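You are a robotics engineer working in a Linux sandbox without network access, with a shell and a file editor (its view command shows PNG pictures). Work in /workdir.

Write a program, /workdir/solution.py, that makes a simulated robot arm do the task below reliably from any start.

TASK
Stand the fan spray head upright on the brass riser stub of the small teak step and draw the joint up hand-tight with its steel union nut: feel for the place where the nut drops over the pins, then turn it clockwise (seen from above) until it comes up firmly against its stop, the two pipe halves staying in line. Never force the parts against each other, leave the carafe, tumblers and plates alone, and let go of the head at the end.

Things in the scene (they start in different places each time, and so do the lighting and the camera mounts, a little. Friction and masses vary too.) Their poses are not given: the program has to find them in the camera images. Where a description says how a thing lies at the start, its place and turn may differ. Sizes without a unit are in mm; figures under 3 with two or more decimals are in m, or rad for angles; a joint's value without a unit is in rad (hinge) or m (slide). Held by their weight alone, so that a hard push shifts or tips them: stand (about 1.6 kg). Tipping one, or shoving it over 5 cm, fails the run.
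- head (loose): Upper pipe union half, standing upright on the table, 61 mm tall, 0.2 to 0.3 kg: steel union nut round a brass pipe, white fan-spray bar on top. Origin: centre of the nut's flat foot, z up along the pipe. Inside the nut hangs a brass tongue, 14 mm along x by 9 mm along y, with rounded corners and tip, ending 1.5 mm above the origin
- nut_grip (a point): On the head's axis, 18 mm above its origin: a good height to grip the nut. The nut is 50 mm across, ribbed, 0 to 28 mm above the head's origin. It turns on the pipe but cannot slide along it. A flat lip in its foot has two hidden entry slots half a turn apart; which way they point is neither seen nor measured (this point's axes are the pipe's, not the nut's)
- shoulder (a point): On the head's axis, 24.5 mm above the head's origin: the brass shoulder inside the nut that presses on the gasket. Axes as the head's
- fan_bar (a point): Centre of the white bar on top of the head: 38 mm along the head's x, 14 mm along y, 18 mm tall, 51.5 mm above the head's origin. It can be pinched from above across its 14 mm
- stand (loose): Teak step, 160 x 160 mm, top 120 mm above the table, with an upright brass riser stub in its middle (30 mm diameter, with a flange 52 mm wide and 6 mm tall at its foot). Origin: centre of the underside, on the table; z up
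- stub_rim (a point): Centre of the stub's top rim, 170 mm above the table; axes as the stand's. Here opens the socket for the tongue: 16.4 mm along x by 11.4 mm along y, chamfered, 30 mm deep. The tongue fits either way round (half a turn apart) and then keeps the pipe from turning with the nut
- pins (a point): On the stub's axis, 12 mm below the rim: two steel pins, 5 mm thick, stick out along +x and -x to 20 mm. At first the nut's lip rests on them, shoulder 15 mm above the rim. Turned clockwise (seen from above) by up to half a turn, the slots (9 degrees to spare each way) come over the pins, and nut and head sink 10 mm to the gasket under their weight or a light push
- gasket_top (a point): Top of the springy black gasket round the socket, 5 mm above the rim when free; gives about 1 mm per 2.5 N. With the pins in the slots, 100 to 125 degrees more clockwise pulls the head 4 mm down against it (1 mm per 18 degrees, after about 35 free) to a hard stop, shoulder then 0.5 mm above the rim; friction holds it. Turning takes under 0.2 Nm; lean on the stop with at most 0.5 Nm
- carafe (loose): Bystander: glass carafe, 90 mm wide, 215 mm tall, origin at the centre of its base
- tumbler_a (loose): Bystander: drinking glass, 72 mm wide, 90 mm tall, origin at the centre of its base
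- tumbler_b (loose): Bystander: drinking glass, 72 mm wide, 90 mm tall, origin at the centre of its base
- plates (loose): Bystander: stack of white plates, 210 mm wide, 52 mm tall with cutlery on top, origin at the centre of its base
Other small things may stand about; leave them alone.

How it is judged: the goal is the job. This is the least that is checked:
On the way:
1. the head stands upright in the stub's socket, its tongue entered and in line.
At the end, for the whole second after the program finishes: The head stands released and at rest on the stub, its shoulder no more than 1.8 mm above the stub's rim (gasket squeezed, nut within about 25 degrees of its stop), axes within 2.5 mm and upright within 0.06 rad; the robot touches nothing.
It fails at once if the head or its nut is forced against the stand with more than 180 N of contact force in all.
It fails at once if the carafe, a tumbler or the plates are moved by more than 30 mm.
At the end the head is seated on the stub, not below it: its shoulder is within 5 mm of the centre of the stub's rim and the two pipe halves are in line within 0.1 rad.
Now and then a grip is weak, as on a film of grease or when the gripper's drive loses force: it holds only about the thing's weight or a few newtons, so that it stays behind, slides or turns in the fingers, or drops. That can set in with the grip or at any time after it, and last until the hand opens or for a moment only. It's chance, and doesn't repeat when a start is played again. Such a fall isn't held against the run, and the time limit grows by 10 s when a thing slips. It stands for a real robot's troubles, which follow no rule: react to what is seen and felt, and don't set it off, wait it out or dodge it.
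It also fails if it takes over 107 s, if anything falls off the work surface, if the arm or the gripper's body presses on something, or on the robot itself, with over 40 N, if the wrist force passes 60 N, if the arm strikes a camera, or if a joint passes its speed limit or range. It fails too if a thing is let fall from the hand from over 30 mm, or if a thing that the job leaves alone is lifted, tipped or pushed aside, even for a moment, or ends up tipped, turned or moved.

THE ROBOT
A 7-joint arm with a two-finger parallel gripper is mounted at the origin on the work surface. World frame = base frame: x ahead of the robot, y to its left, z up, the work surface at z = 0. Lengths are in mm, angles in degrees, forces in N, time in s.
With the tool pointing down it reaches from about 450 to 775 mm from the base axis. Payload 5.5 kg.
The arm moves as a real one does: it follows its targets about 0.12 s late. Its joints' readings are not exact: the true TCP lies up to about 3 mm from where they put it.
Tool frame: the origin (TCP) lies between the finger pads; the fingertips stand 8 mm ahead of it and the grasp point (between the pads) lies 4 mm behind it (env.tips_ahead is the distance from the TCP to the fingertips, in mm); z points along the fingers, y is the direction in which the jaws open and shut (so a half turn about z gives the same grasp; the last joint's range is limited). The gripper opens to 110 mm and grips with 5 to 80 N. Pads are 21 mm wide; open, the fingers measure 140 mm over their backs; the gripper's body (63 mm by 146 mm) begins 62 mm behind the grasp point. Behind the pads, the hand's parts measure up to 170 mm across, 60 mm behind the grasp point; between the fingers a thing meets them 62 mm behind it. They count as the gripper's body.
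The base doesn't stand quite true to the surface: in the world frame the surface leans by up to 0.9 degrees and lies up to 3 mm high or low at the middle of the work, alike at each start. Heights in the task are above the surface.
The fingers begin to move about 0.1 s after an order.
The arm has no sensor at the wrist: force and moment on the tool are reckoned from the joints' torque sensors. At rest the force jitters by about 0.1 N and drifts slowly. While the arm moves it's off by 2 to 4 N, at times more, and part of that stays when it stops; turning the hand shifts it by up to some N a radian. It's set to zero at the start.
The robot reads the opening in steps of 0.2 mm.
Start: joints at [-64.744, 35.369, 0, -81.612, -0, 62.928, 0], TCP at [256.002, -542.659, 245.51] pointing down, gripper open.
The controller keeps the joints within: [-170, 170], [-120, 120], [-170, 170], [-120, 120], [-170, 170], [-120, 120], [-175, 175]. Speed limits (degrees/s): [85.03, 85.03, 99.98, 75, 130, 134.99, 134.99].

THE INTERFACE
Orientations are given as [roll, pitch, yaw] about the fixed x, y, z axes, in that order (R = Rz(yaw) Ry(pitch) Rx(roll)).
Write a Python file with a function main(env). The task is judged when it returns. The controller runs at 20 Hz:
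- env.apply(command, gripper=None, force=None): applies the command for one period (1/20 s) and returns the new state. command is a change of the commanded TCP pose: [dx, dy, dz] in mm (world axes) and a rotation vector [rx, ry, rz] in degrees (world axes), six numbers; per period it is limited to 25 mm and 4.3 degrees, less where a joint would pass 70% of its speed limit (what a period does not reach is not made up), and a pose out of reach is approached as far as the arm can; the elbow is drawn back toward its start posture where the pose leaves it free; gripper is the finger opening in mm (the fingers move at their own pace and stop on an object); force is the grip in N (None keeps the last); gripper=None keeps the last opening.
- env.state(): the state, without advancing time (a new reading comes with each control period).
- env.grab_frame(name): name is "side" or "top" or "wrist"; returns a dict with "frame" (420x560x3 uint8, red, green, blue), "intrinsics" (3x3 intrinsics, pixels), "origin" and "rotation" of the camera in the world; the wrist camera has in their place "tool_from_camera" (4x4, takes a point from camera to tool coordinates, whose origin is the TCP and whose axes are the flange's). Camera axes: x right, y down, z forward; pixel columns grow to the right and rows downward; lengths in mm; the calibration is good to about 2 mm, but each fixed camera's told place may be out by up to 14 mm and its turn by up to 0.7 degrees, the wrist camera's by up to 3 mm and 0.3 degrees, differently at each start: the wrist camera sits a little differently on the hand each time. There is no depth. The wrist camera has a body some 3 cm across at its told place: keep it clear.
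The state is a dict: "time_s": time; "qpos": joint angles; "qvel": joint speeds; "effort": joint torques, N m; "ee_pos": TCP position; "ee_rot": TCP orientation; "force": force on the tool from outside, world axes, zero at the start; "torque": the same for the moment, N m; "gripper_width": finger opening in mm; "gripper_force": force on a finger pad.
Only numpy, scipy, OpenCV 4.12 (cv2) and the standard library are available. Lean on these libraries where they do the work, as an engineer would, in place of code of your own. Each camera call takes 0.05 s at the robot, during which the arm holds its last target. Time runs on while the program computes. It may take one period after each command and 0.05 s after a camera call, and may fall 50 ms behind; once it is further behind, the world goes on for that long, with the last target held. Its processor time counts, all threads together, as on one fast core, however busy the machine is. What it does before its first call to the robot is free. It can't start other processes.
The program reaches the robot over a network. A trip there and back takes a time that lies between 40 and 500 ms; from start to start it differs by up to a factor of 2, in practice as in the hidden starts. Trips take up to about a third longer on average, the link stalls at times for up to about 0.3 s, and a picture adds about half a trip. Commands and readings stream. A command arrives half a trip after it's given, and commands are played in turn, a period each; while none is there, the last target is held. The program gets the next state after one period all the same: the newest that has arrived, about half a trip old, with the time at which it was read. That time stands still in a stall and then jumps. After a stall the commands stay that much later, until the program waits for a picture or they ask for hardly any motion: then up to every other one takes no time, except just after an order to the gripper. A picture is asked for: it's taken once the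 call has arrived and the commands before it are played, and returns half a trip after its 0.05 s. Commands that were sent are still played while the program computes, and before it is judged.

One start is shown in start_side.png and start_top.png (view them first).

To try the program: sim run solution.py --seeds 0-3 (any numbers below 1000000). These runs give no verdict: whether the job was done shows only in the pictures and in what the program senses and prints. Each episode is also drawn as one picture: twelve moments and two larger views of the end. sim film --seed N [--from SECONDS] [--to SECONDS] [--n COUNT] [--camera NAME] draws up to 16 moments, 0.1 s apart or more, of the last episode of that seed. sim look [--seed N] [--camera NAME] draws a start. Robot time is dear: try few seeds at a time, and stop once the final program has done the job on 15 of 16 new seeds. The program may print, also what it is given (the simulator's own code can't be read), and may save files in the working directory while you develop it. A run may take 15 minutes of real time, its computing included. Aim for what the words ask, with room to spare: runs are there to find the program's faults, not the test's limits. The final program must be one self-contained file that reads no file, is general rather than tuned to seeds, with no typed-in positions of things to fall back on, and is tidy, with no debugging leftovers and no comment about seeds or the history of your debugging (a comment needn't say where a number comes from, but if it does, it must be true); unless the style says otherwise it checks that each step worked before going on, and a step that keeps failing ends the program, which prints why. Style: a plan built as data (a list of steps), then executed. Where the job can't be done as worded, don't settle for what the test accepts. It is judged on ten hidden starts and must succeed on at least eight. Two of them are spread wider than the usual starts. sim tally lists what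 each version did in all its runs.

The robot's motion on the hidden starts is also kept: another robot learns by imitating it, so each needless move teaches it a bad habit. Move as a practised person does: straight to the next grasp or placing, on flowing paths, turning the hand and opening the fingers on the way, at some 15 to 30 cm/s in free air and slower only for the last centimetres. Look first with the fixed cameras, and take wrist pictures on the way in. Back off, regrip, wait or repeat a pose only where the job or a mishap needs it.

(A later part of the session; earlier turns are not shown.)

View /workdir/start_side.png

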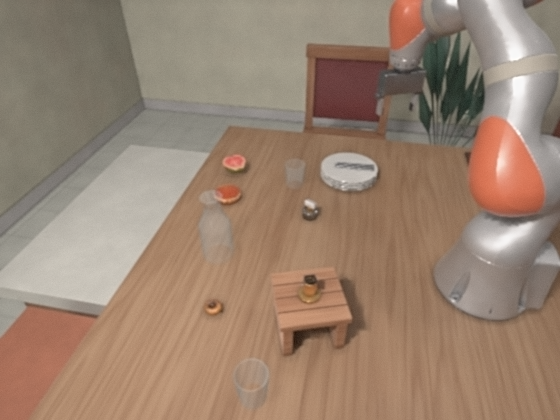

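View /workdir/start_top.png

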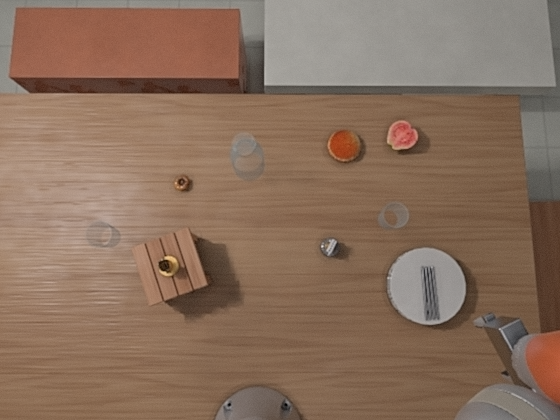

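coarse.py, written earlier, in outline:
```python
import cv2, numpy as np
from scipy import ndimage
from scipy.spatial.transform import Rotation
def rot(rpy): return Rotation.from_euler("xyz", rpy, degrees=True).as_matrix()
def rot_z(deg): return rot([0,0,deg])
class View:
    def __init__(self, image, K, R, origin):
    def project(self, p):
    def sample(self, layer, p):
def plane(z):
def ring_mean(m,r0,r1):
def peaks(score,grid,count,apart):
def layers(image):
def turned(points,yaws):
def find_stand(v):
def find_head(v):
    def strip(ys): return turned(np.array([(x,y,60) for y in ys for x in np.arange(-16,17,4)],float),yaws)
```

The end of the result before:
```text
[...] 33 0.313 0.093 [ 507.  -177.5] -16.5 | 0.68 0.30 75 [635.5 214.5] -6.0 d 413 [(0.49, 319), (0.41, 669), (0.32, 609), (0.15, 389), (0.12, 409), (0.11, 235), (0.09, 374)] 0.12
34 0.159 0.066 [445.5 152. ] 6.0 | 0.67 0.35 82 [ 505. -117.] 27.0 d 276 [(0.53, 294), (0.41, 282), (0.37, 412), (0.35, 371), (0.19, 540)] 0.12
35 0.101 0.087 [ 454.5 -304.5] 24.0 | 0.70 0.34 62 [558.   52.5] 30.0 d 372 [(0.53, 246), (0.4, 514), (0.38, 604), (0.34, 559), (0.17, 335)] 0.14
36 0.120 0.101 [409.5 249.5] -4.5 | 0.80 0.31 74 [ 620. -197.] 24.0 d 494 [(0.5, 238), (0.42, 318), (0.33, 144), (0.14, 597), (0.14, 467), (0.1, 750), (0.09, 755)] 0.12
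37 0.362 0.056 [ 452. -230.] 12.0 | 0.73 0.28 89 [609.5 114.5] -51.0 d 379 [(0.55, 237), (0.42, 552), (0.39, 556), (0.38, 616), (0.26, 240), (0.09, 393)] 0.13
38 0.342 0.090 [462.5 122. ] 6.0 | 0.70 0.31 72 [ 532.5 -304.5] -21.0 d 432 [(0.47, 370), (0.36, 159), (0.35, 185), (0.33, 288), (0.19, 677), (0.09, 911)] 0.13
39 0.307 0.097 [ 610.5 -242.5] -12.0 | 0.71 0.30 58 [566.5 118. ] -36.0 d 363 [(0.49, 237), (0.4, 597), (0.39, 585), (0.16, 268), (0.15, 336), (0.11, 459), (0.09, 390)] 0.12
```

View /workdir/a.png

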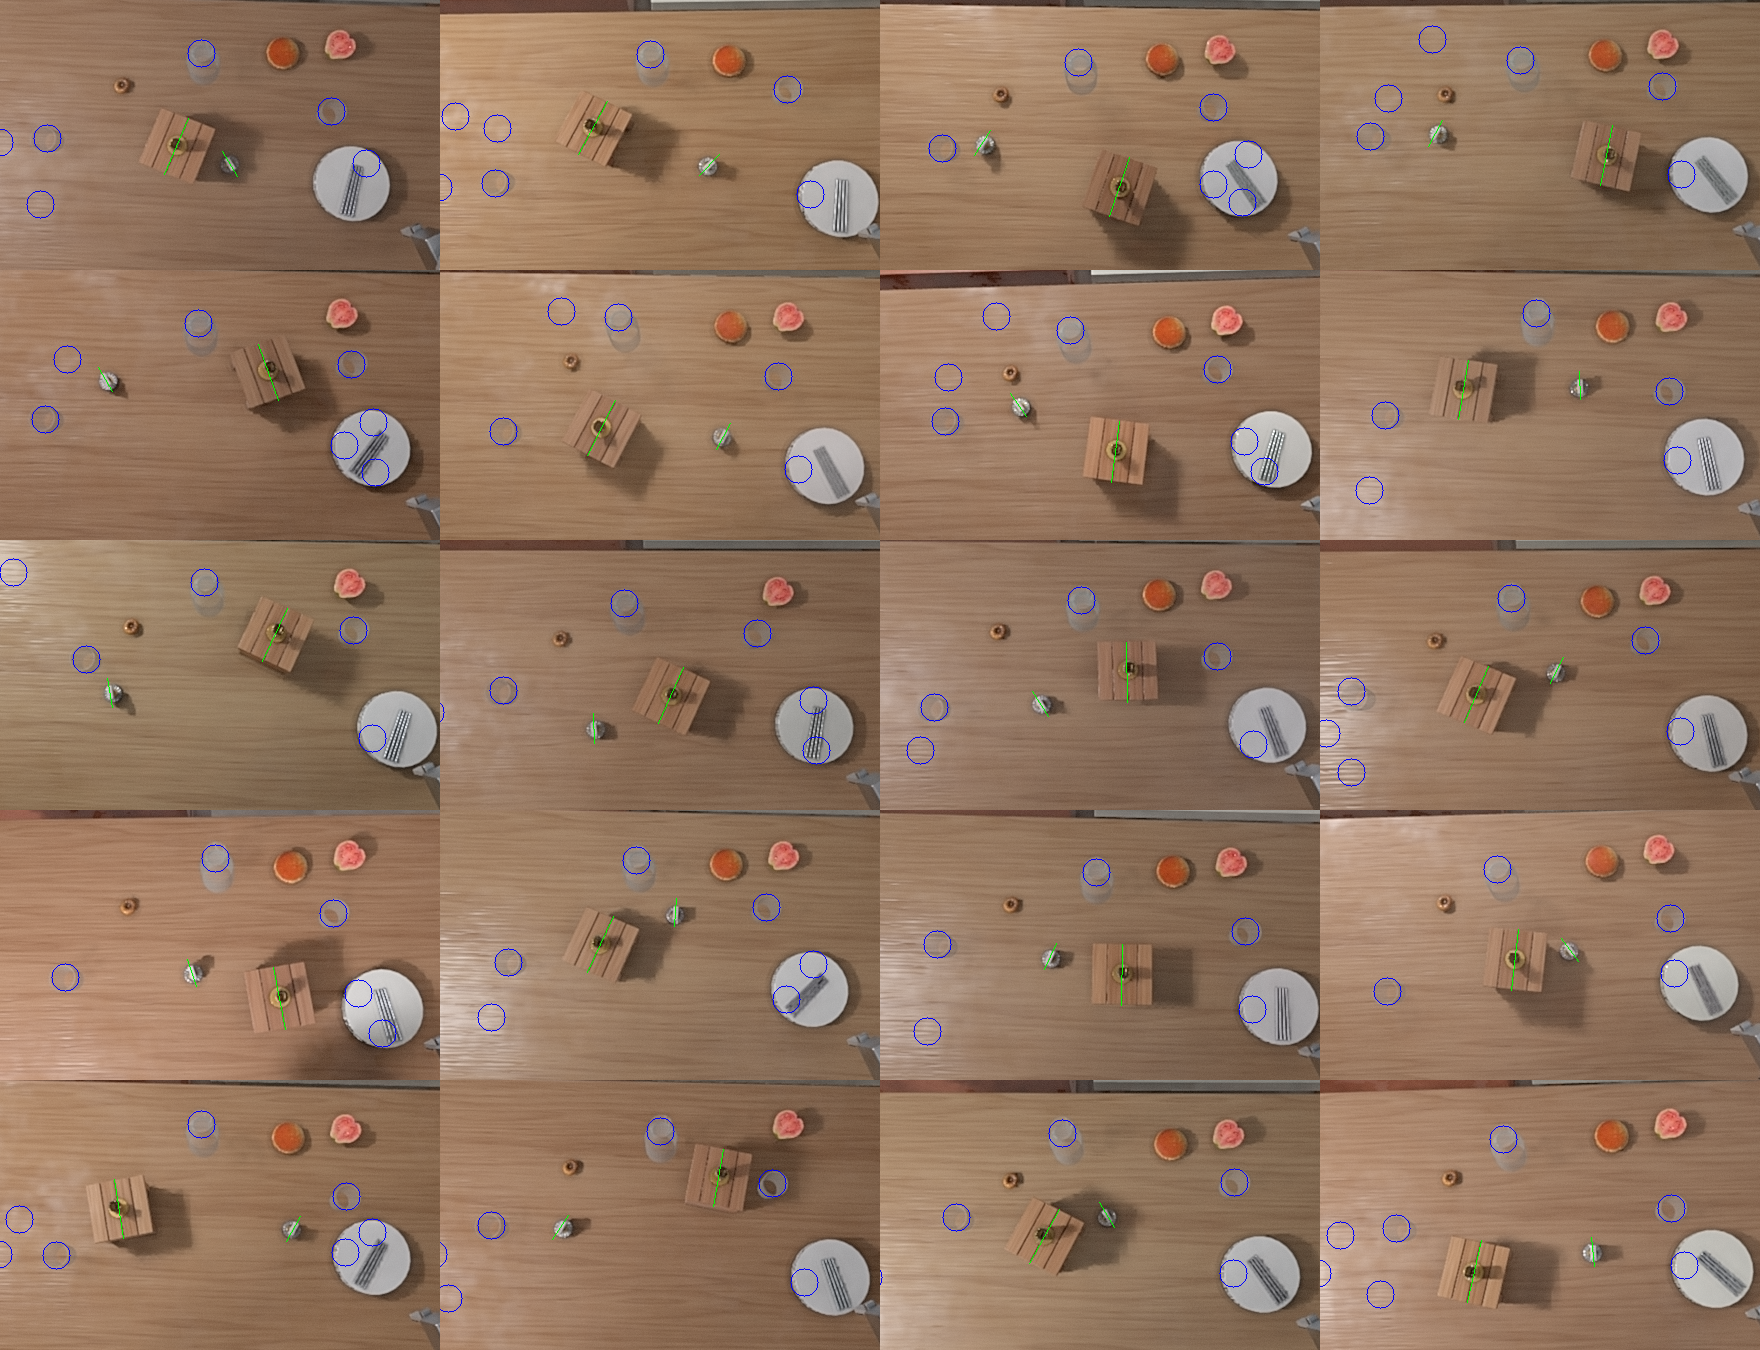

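```bash
cd /workdir; cat > arm0.py <<'E'
import pickle, os
class Arm:
    def __init__(s,env):
        s.env=env; st=s.st=env.state(); s.p=np.array(st['ee_pos']); s.R=rot(st['ee_rot']); s.yaw=st['ee_rot'][2]; s.log=[]; s.pics=[]; s.tag=''
    def step(s,p,yaw,**k):
        R=rot([180,0,yaw]); d=np.r_[p-s.p,Rotation.from_matrix(R@s.R.T).as_rotvec(degrees=True)]
        s.st=s.env.apply(d,**k); s.p,s.R,s.yaw=np.array(p,float),R,yaw
        s.log.append((s.tag,s.p,yaw,s.st)); return s.st
    def move(s,p,yaw=None,v=200,**k):
        yaw=s.yaw if yaw is None else yaw
        p0,y0=s.p,s.yaw; p=np.array(p,float)
        n=int(max(np.linalg.norm(p-p0)/v*1.3,abs(yaw-y0)/50,0.4)*20)+1
        for i in range(1,n+1):
            u=(1-np.cos(np.pi*i/n))/2; s.step(p0+(p-p0)*u,y0+(yaw-y0)*u,**k)
    def wait(s,n,**k):
        for i in range(n): s.step(s.p,s.yaw,**k)
    def pic(s,tag,n=6):
        s.wait(n); f=s.env.grab_frame('wrist'); s.pics.append((tag,f,s.env.state())); print(tag,np.round(s.env.state()['ee_pos']-s.p,2),np.round(s.env.state()['qpos'],1),np.round(s.env.state()['force'],1))
    def save(s,name,**k):
        i=0
        while os.path.exists(f'd/{name}{i}.pkl'): i+=1
        pickle.dump(dict(log=s.log,pics=s.pics,**k),open(f'd/{name}{i}.pkl','wb'))
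E
cat > e1.py <<'E'
def main(env):
    a=Arm(env); o=env.grab_frame('top'); v=View(o['frame'],o['intrinsics'],rot(o['rotation']),o['origin'])
    _,_,_,S,sy=find_stand(v); *_,H,hy=find_head(v); print(S,sy,H,hy)
    Z=np.array([0,0,1.])
    a.move(H+Z*230,250,gripper=80); a.pic('h')
    a.move(H+Z*130,300); a.pic('h')
    a.move(H+Z*130,340); a.pic('h')
    a.move(H+Z*80,340); a.pic('h')
    a.move(H+Z*230,340)
    a.move(S+Z*260,340); a.pic('s')
    a.move(S+Z*200,340); a.pic('s')
    a.move(S+Z*200,260); a.pic('s')
    a.move(S+Z*200,170); a.pic('s')
    a.move(S+Z*200+[40,0,0],170); a.pic('s')
    a.save('e',S=S,sy=sy,H=H,hy=hy,top=o)
E
cat coarse.py arm0.py e1.py > x.py; sim run x.py --seeds 0,4; python3 -c "
import cv2,pickle,numpy as np
im=[p[1]['frame'] for p in pickle.load(open('d/e0.pkl','rb'))['pics']]
cv2.imwrite('a.png',np.vstack([np.hstack(im[i:i+3]) for i in (0,3,6)])[...,::-1])
"; ls pics | tail -3
```

View /workdir/a.png

```text
seed 0: ran (18.57 s)
  peaks (forces smoothed over 0.04 s; joint_speed as a share of its limit): {'wrist_N': 2.32, 'joint_speed': 0.51}
  printed:
    [554.5  92.    0. ] -28.5 [ 532.5 -212.     0. ] 15.0
    h [-0.01  0.02 -0.01] [-34.9  34.5  19.1 -87.7 -12.4  59.9 -82.7] [ -7.9 -11.7  -0.4]
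    h [-0.01  0.02 -0.01] [ -34.6   42.8   18.7  -91.   -16.8   49.  -129.5] [ -3.1 -14.1  -0.6]
    h [-0. -0.  0.] [ -37.6   43.6   23.2  -91.   -20.8   49.7 -166.6] [  2.5 -11.9  -1.1]
    h [-0.01  0.02  0.  ] [ -36.2   48.2   21.   -91.3  -22.3   44.7 -165.6] [  1.7 -12.1  -0.6]
    s [-0.01  0.02 -0.  ] [  -2.9   30.9   17.4  -88.2  -10.    62.4 -143.1] [  2.  -12.5  -0.3]
    s [-0.01  0.01  0.01] [   0.5   34.8   12.6  -91.2   -8.7   55.  -144.1] [  2.6 -12.2  -0.2]
    s [-0.  0. -0.] [ 13.9  34.3  -6.3 -91.2   4.4  54.7 -73.9] [ -7.  -12.1  -0. ]
    s [-0.   -0.02 -0.  ] [ 21.2  35.2 -16.6 -91.2  11.6  55.3  10.8] [-7.6 -0.1 -0.1]
    s [-0.01 -0.   -0.01] [ 17.   39.3 -12.4 -83.4   9.2  58.4  12.4] [-6.9 -2.7 -0.1]
seed 4: ran (19.56 s)
  peaks (forces smoothed over 0.04 s; joint_speed as a share of its limit): {'wrist_N': 2.32, 'joint_speed': 0.51}
  printed:
    [504.5 257.    0. ] -24.0 [557.5 -60.5   0. ] -9.0
    h [-0.01  0.01 -0.  ] [-18.9  32.9  18.  -90.1 -11.3  58.8 -67.7] [7.4 1.6 0.2]
    h [-0.01  0.02  0.  ] [ -19.    41.5   18.1  -93.4  -16.2   47.7 -114.2] [ 6.5  5.6 -0.2]
    h [-0.01  0.02 -0.  ] [ -20.    41.7   19.6  -93.4  -17.5   47.9 -153.2] [5.9 5.4 0.7]
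    h [-0.01  0.02  0.01] [ -16.    45.9   13.8  -93.7  -14.8   42.1 -155.2] [5.6 7.7 0.2]
    s [-0.01  0.01 -0.01] [  21.1   30.6    8.4  -87.4   -4.8   62.3 -129.5] [ 5.1  6.2 -0.2]
    s [-0.01  0.    0.01] [  22.7   34.8    6.   -90.4   -4.2   55.  -129.9] [4.9 6.7 0.4]
    s [-0.   -0.01 -0.  ] [ 33.7  35.   -9.6 -90.4   6.7  55.1 -58. ] [8.2 2.8 1.3]
    s [-0.   -0.02 -0.  ] [ 39.7  35.8 -18.2 -90.4  12.8  55.8  27.6] [ 2.7 -1.5  0.4]
    s [-0.01 -0.01  0.  ] [ 34.2  39.4 -13.6 -83.3  10.1  58.5  28.3] [ 3.4 -1.1  0.5]
seed 0 drawn, picture: /workdir/pics/film_4_0.png
seed 4 drawn, picture: /workdir/pics/film_4_4.png
2 run
look_7.png
look_8.png
look_9.png
```

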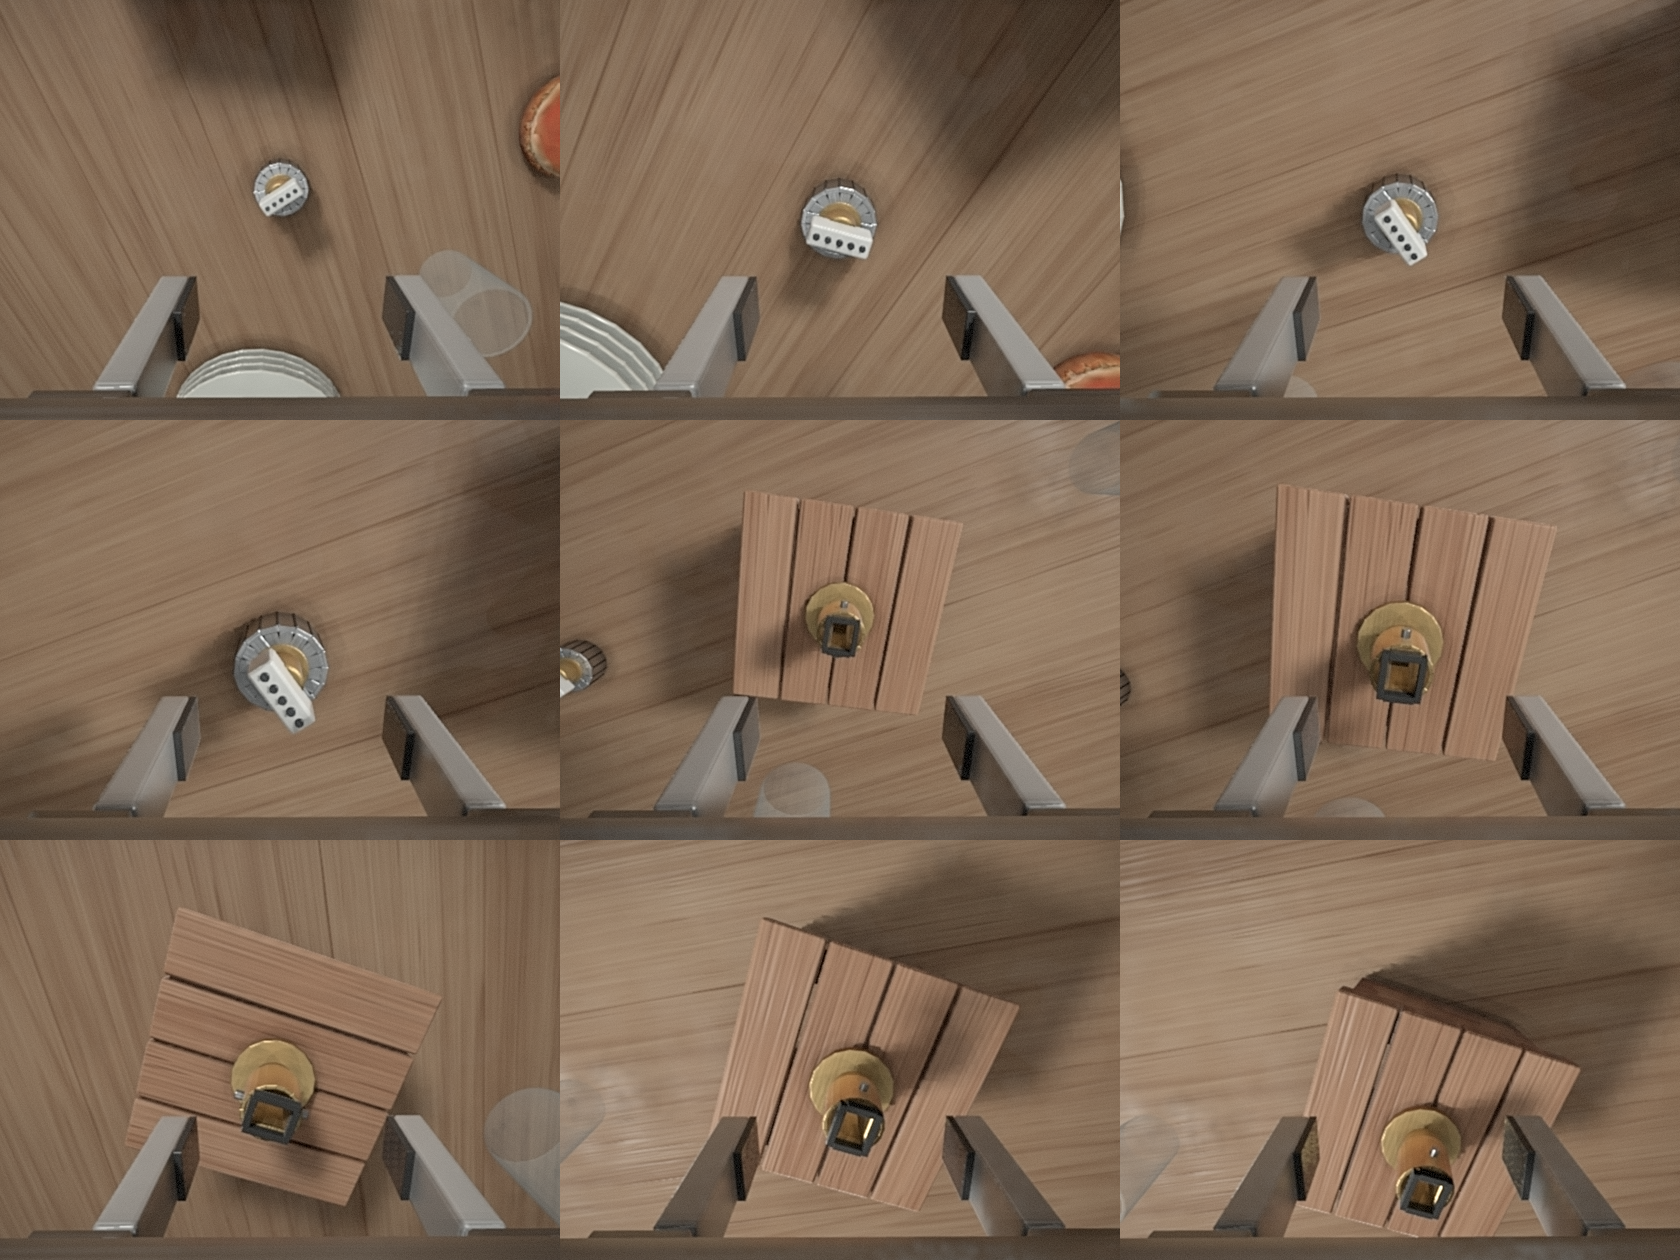

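```bash
cd /workdir; python3 -c "
import cv2,pickle,numpy as np
R=[]
for e in (0,1):
  im=[p[1]['frame'] for p in pickle.load(open(f'd/e{e}.pkl','rb'))['pics']]
  R.append(np.hstack([cv2.resize(im[i][y-70:y+70,210:350],(560,560),interpolation=cv2.INTER_CUBIC) for i,y in ((3,250),(5,235),(6,255))]))
cv2.imwrite('a.png',np.vstack(R)[...,::-1])
"
```

View /workdir/a.png

View /workdir/pics/film_4_0.png

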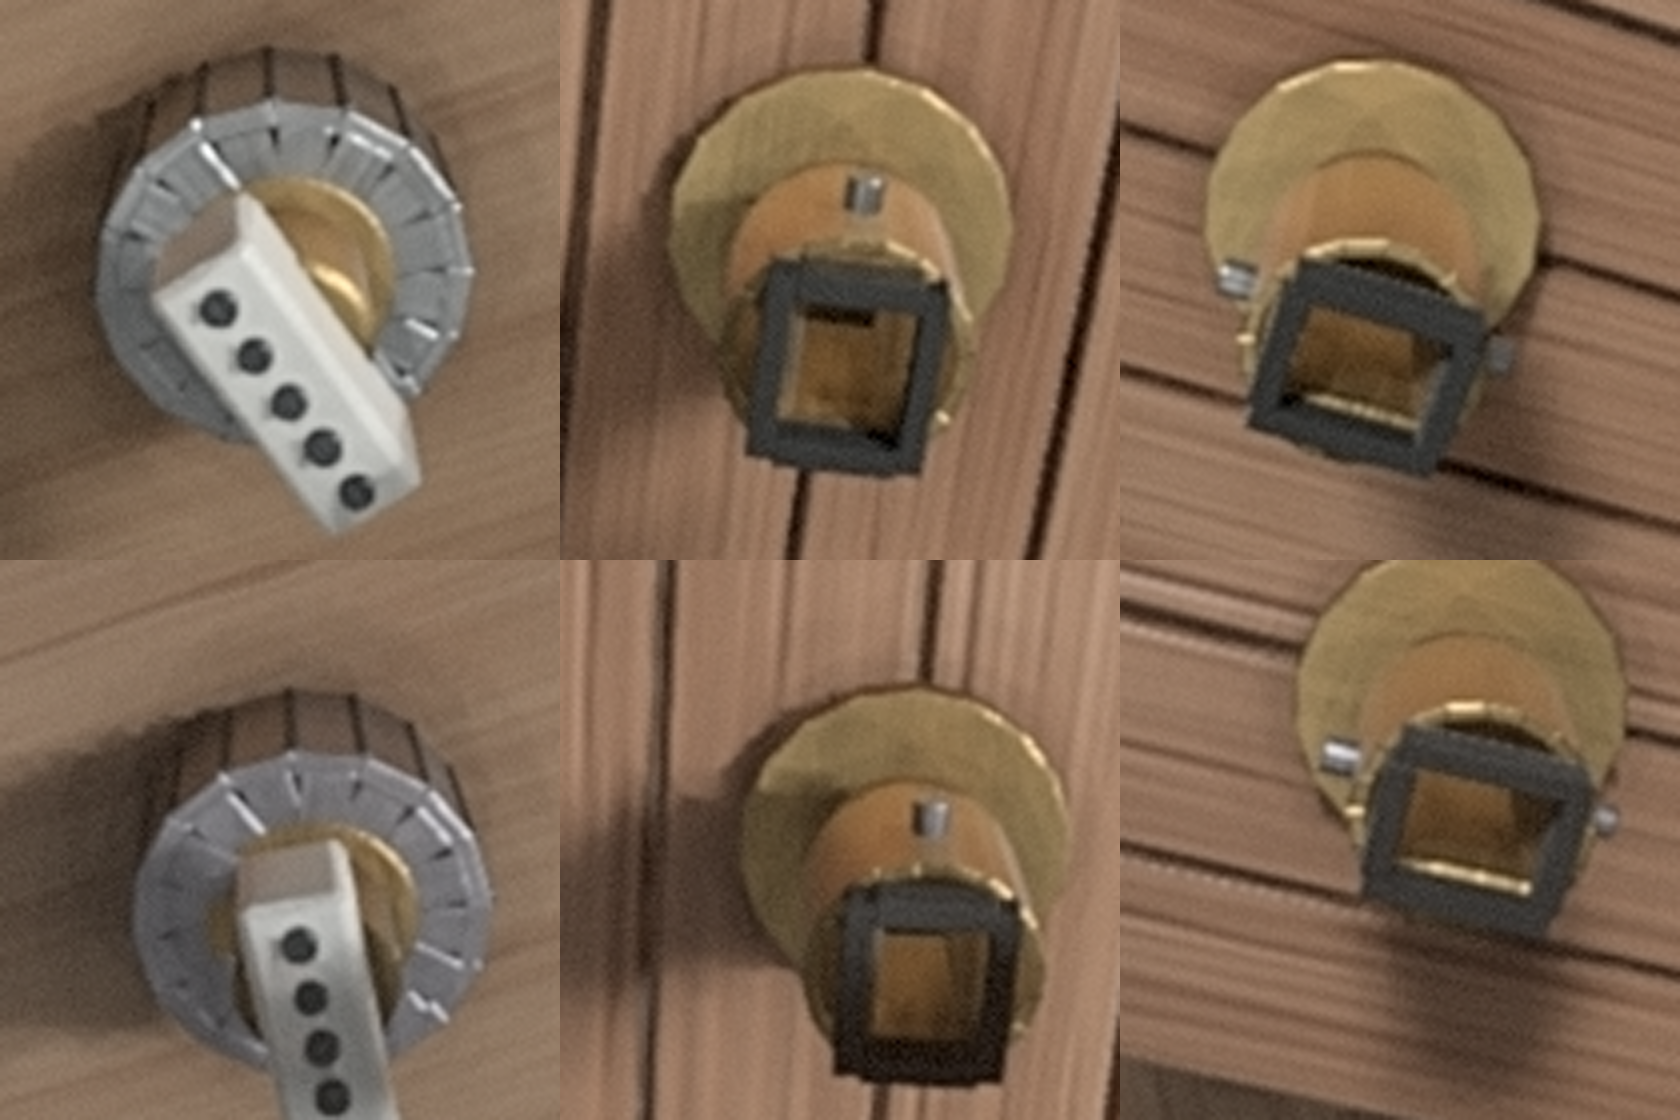

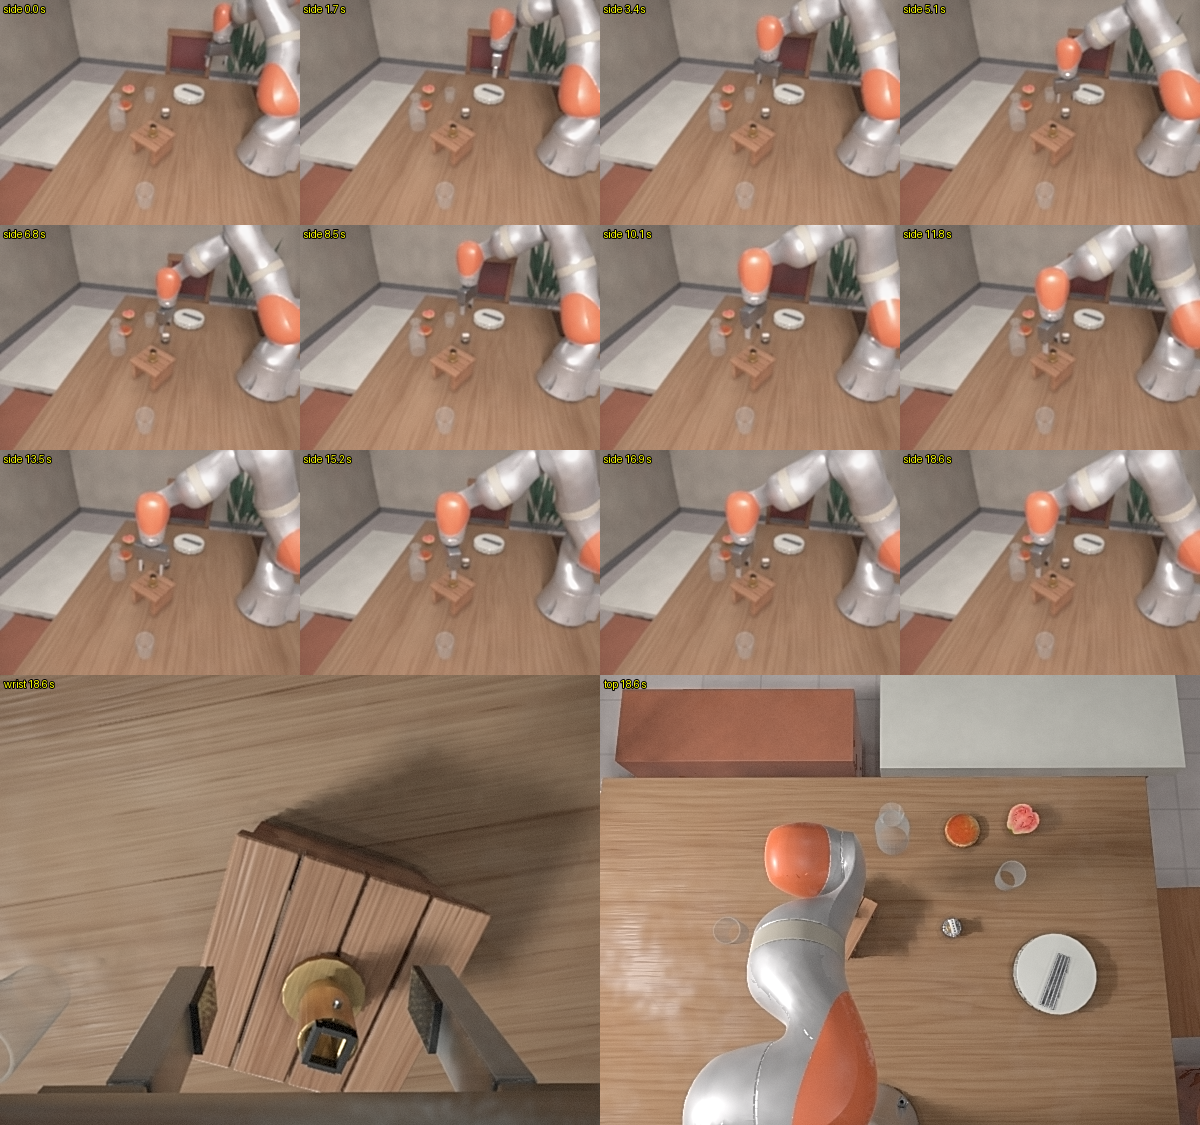

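```bash
cd /workdir; cat > u.py <<'E'
from coarse import *
import pickle
def wv(f,st,off=np.zeros(3)):
    T=np.array(f['tool_from_camera']); R=rot(st['ee_rot'])
    return View(f['frame'],f['intrinsics'],R@T[:3,:3],st['ee_pos']+R@(T[:3,3]+off))
def rect(v,c,yaw,z,half,n=600):
    a=(np.arange(n)-(n-1)/2)*2*half/n; x,y=np.meshgrid(a,a)
    p=np.dstack([x,-y,0*x+z])@rot_z(yaw).T+c
    return v.sample(v.image,p)
E
python3 -c "
from u import *
R=[]
d=pickle.load(open('d/e0.pkl','rb')); V=[wv(*p[1:]) for p in d['pics']]
R.append(np.hstack([rect(V[i],d['S'],d['sy'],120,100) for i in (5,6,7)]))
R.append(np.hstack([rect(V[i],d['S'],d['sy'],175,30) for i in (5,6,7)]))
R.append(np.hstack([rect(V[i],d['H'],d['hy'],z,37.5) for i,z in ((3,28),(3,61),(1,61))]))
cv2.imwrite('a.png',np.vstack(R)[...,::-1].astype('u1'))
"
```

View /workdir/a.png

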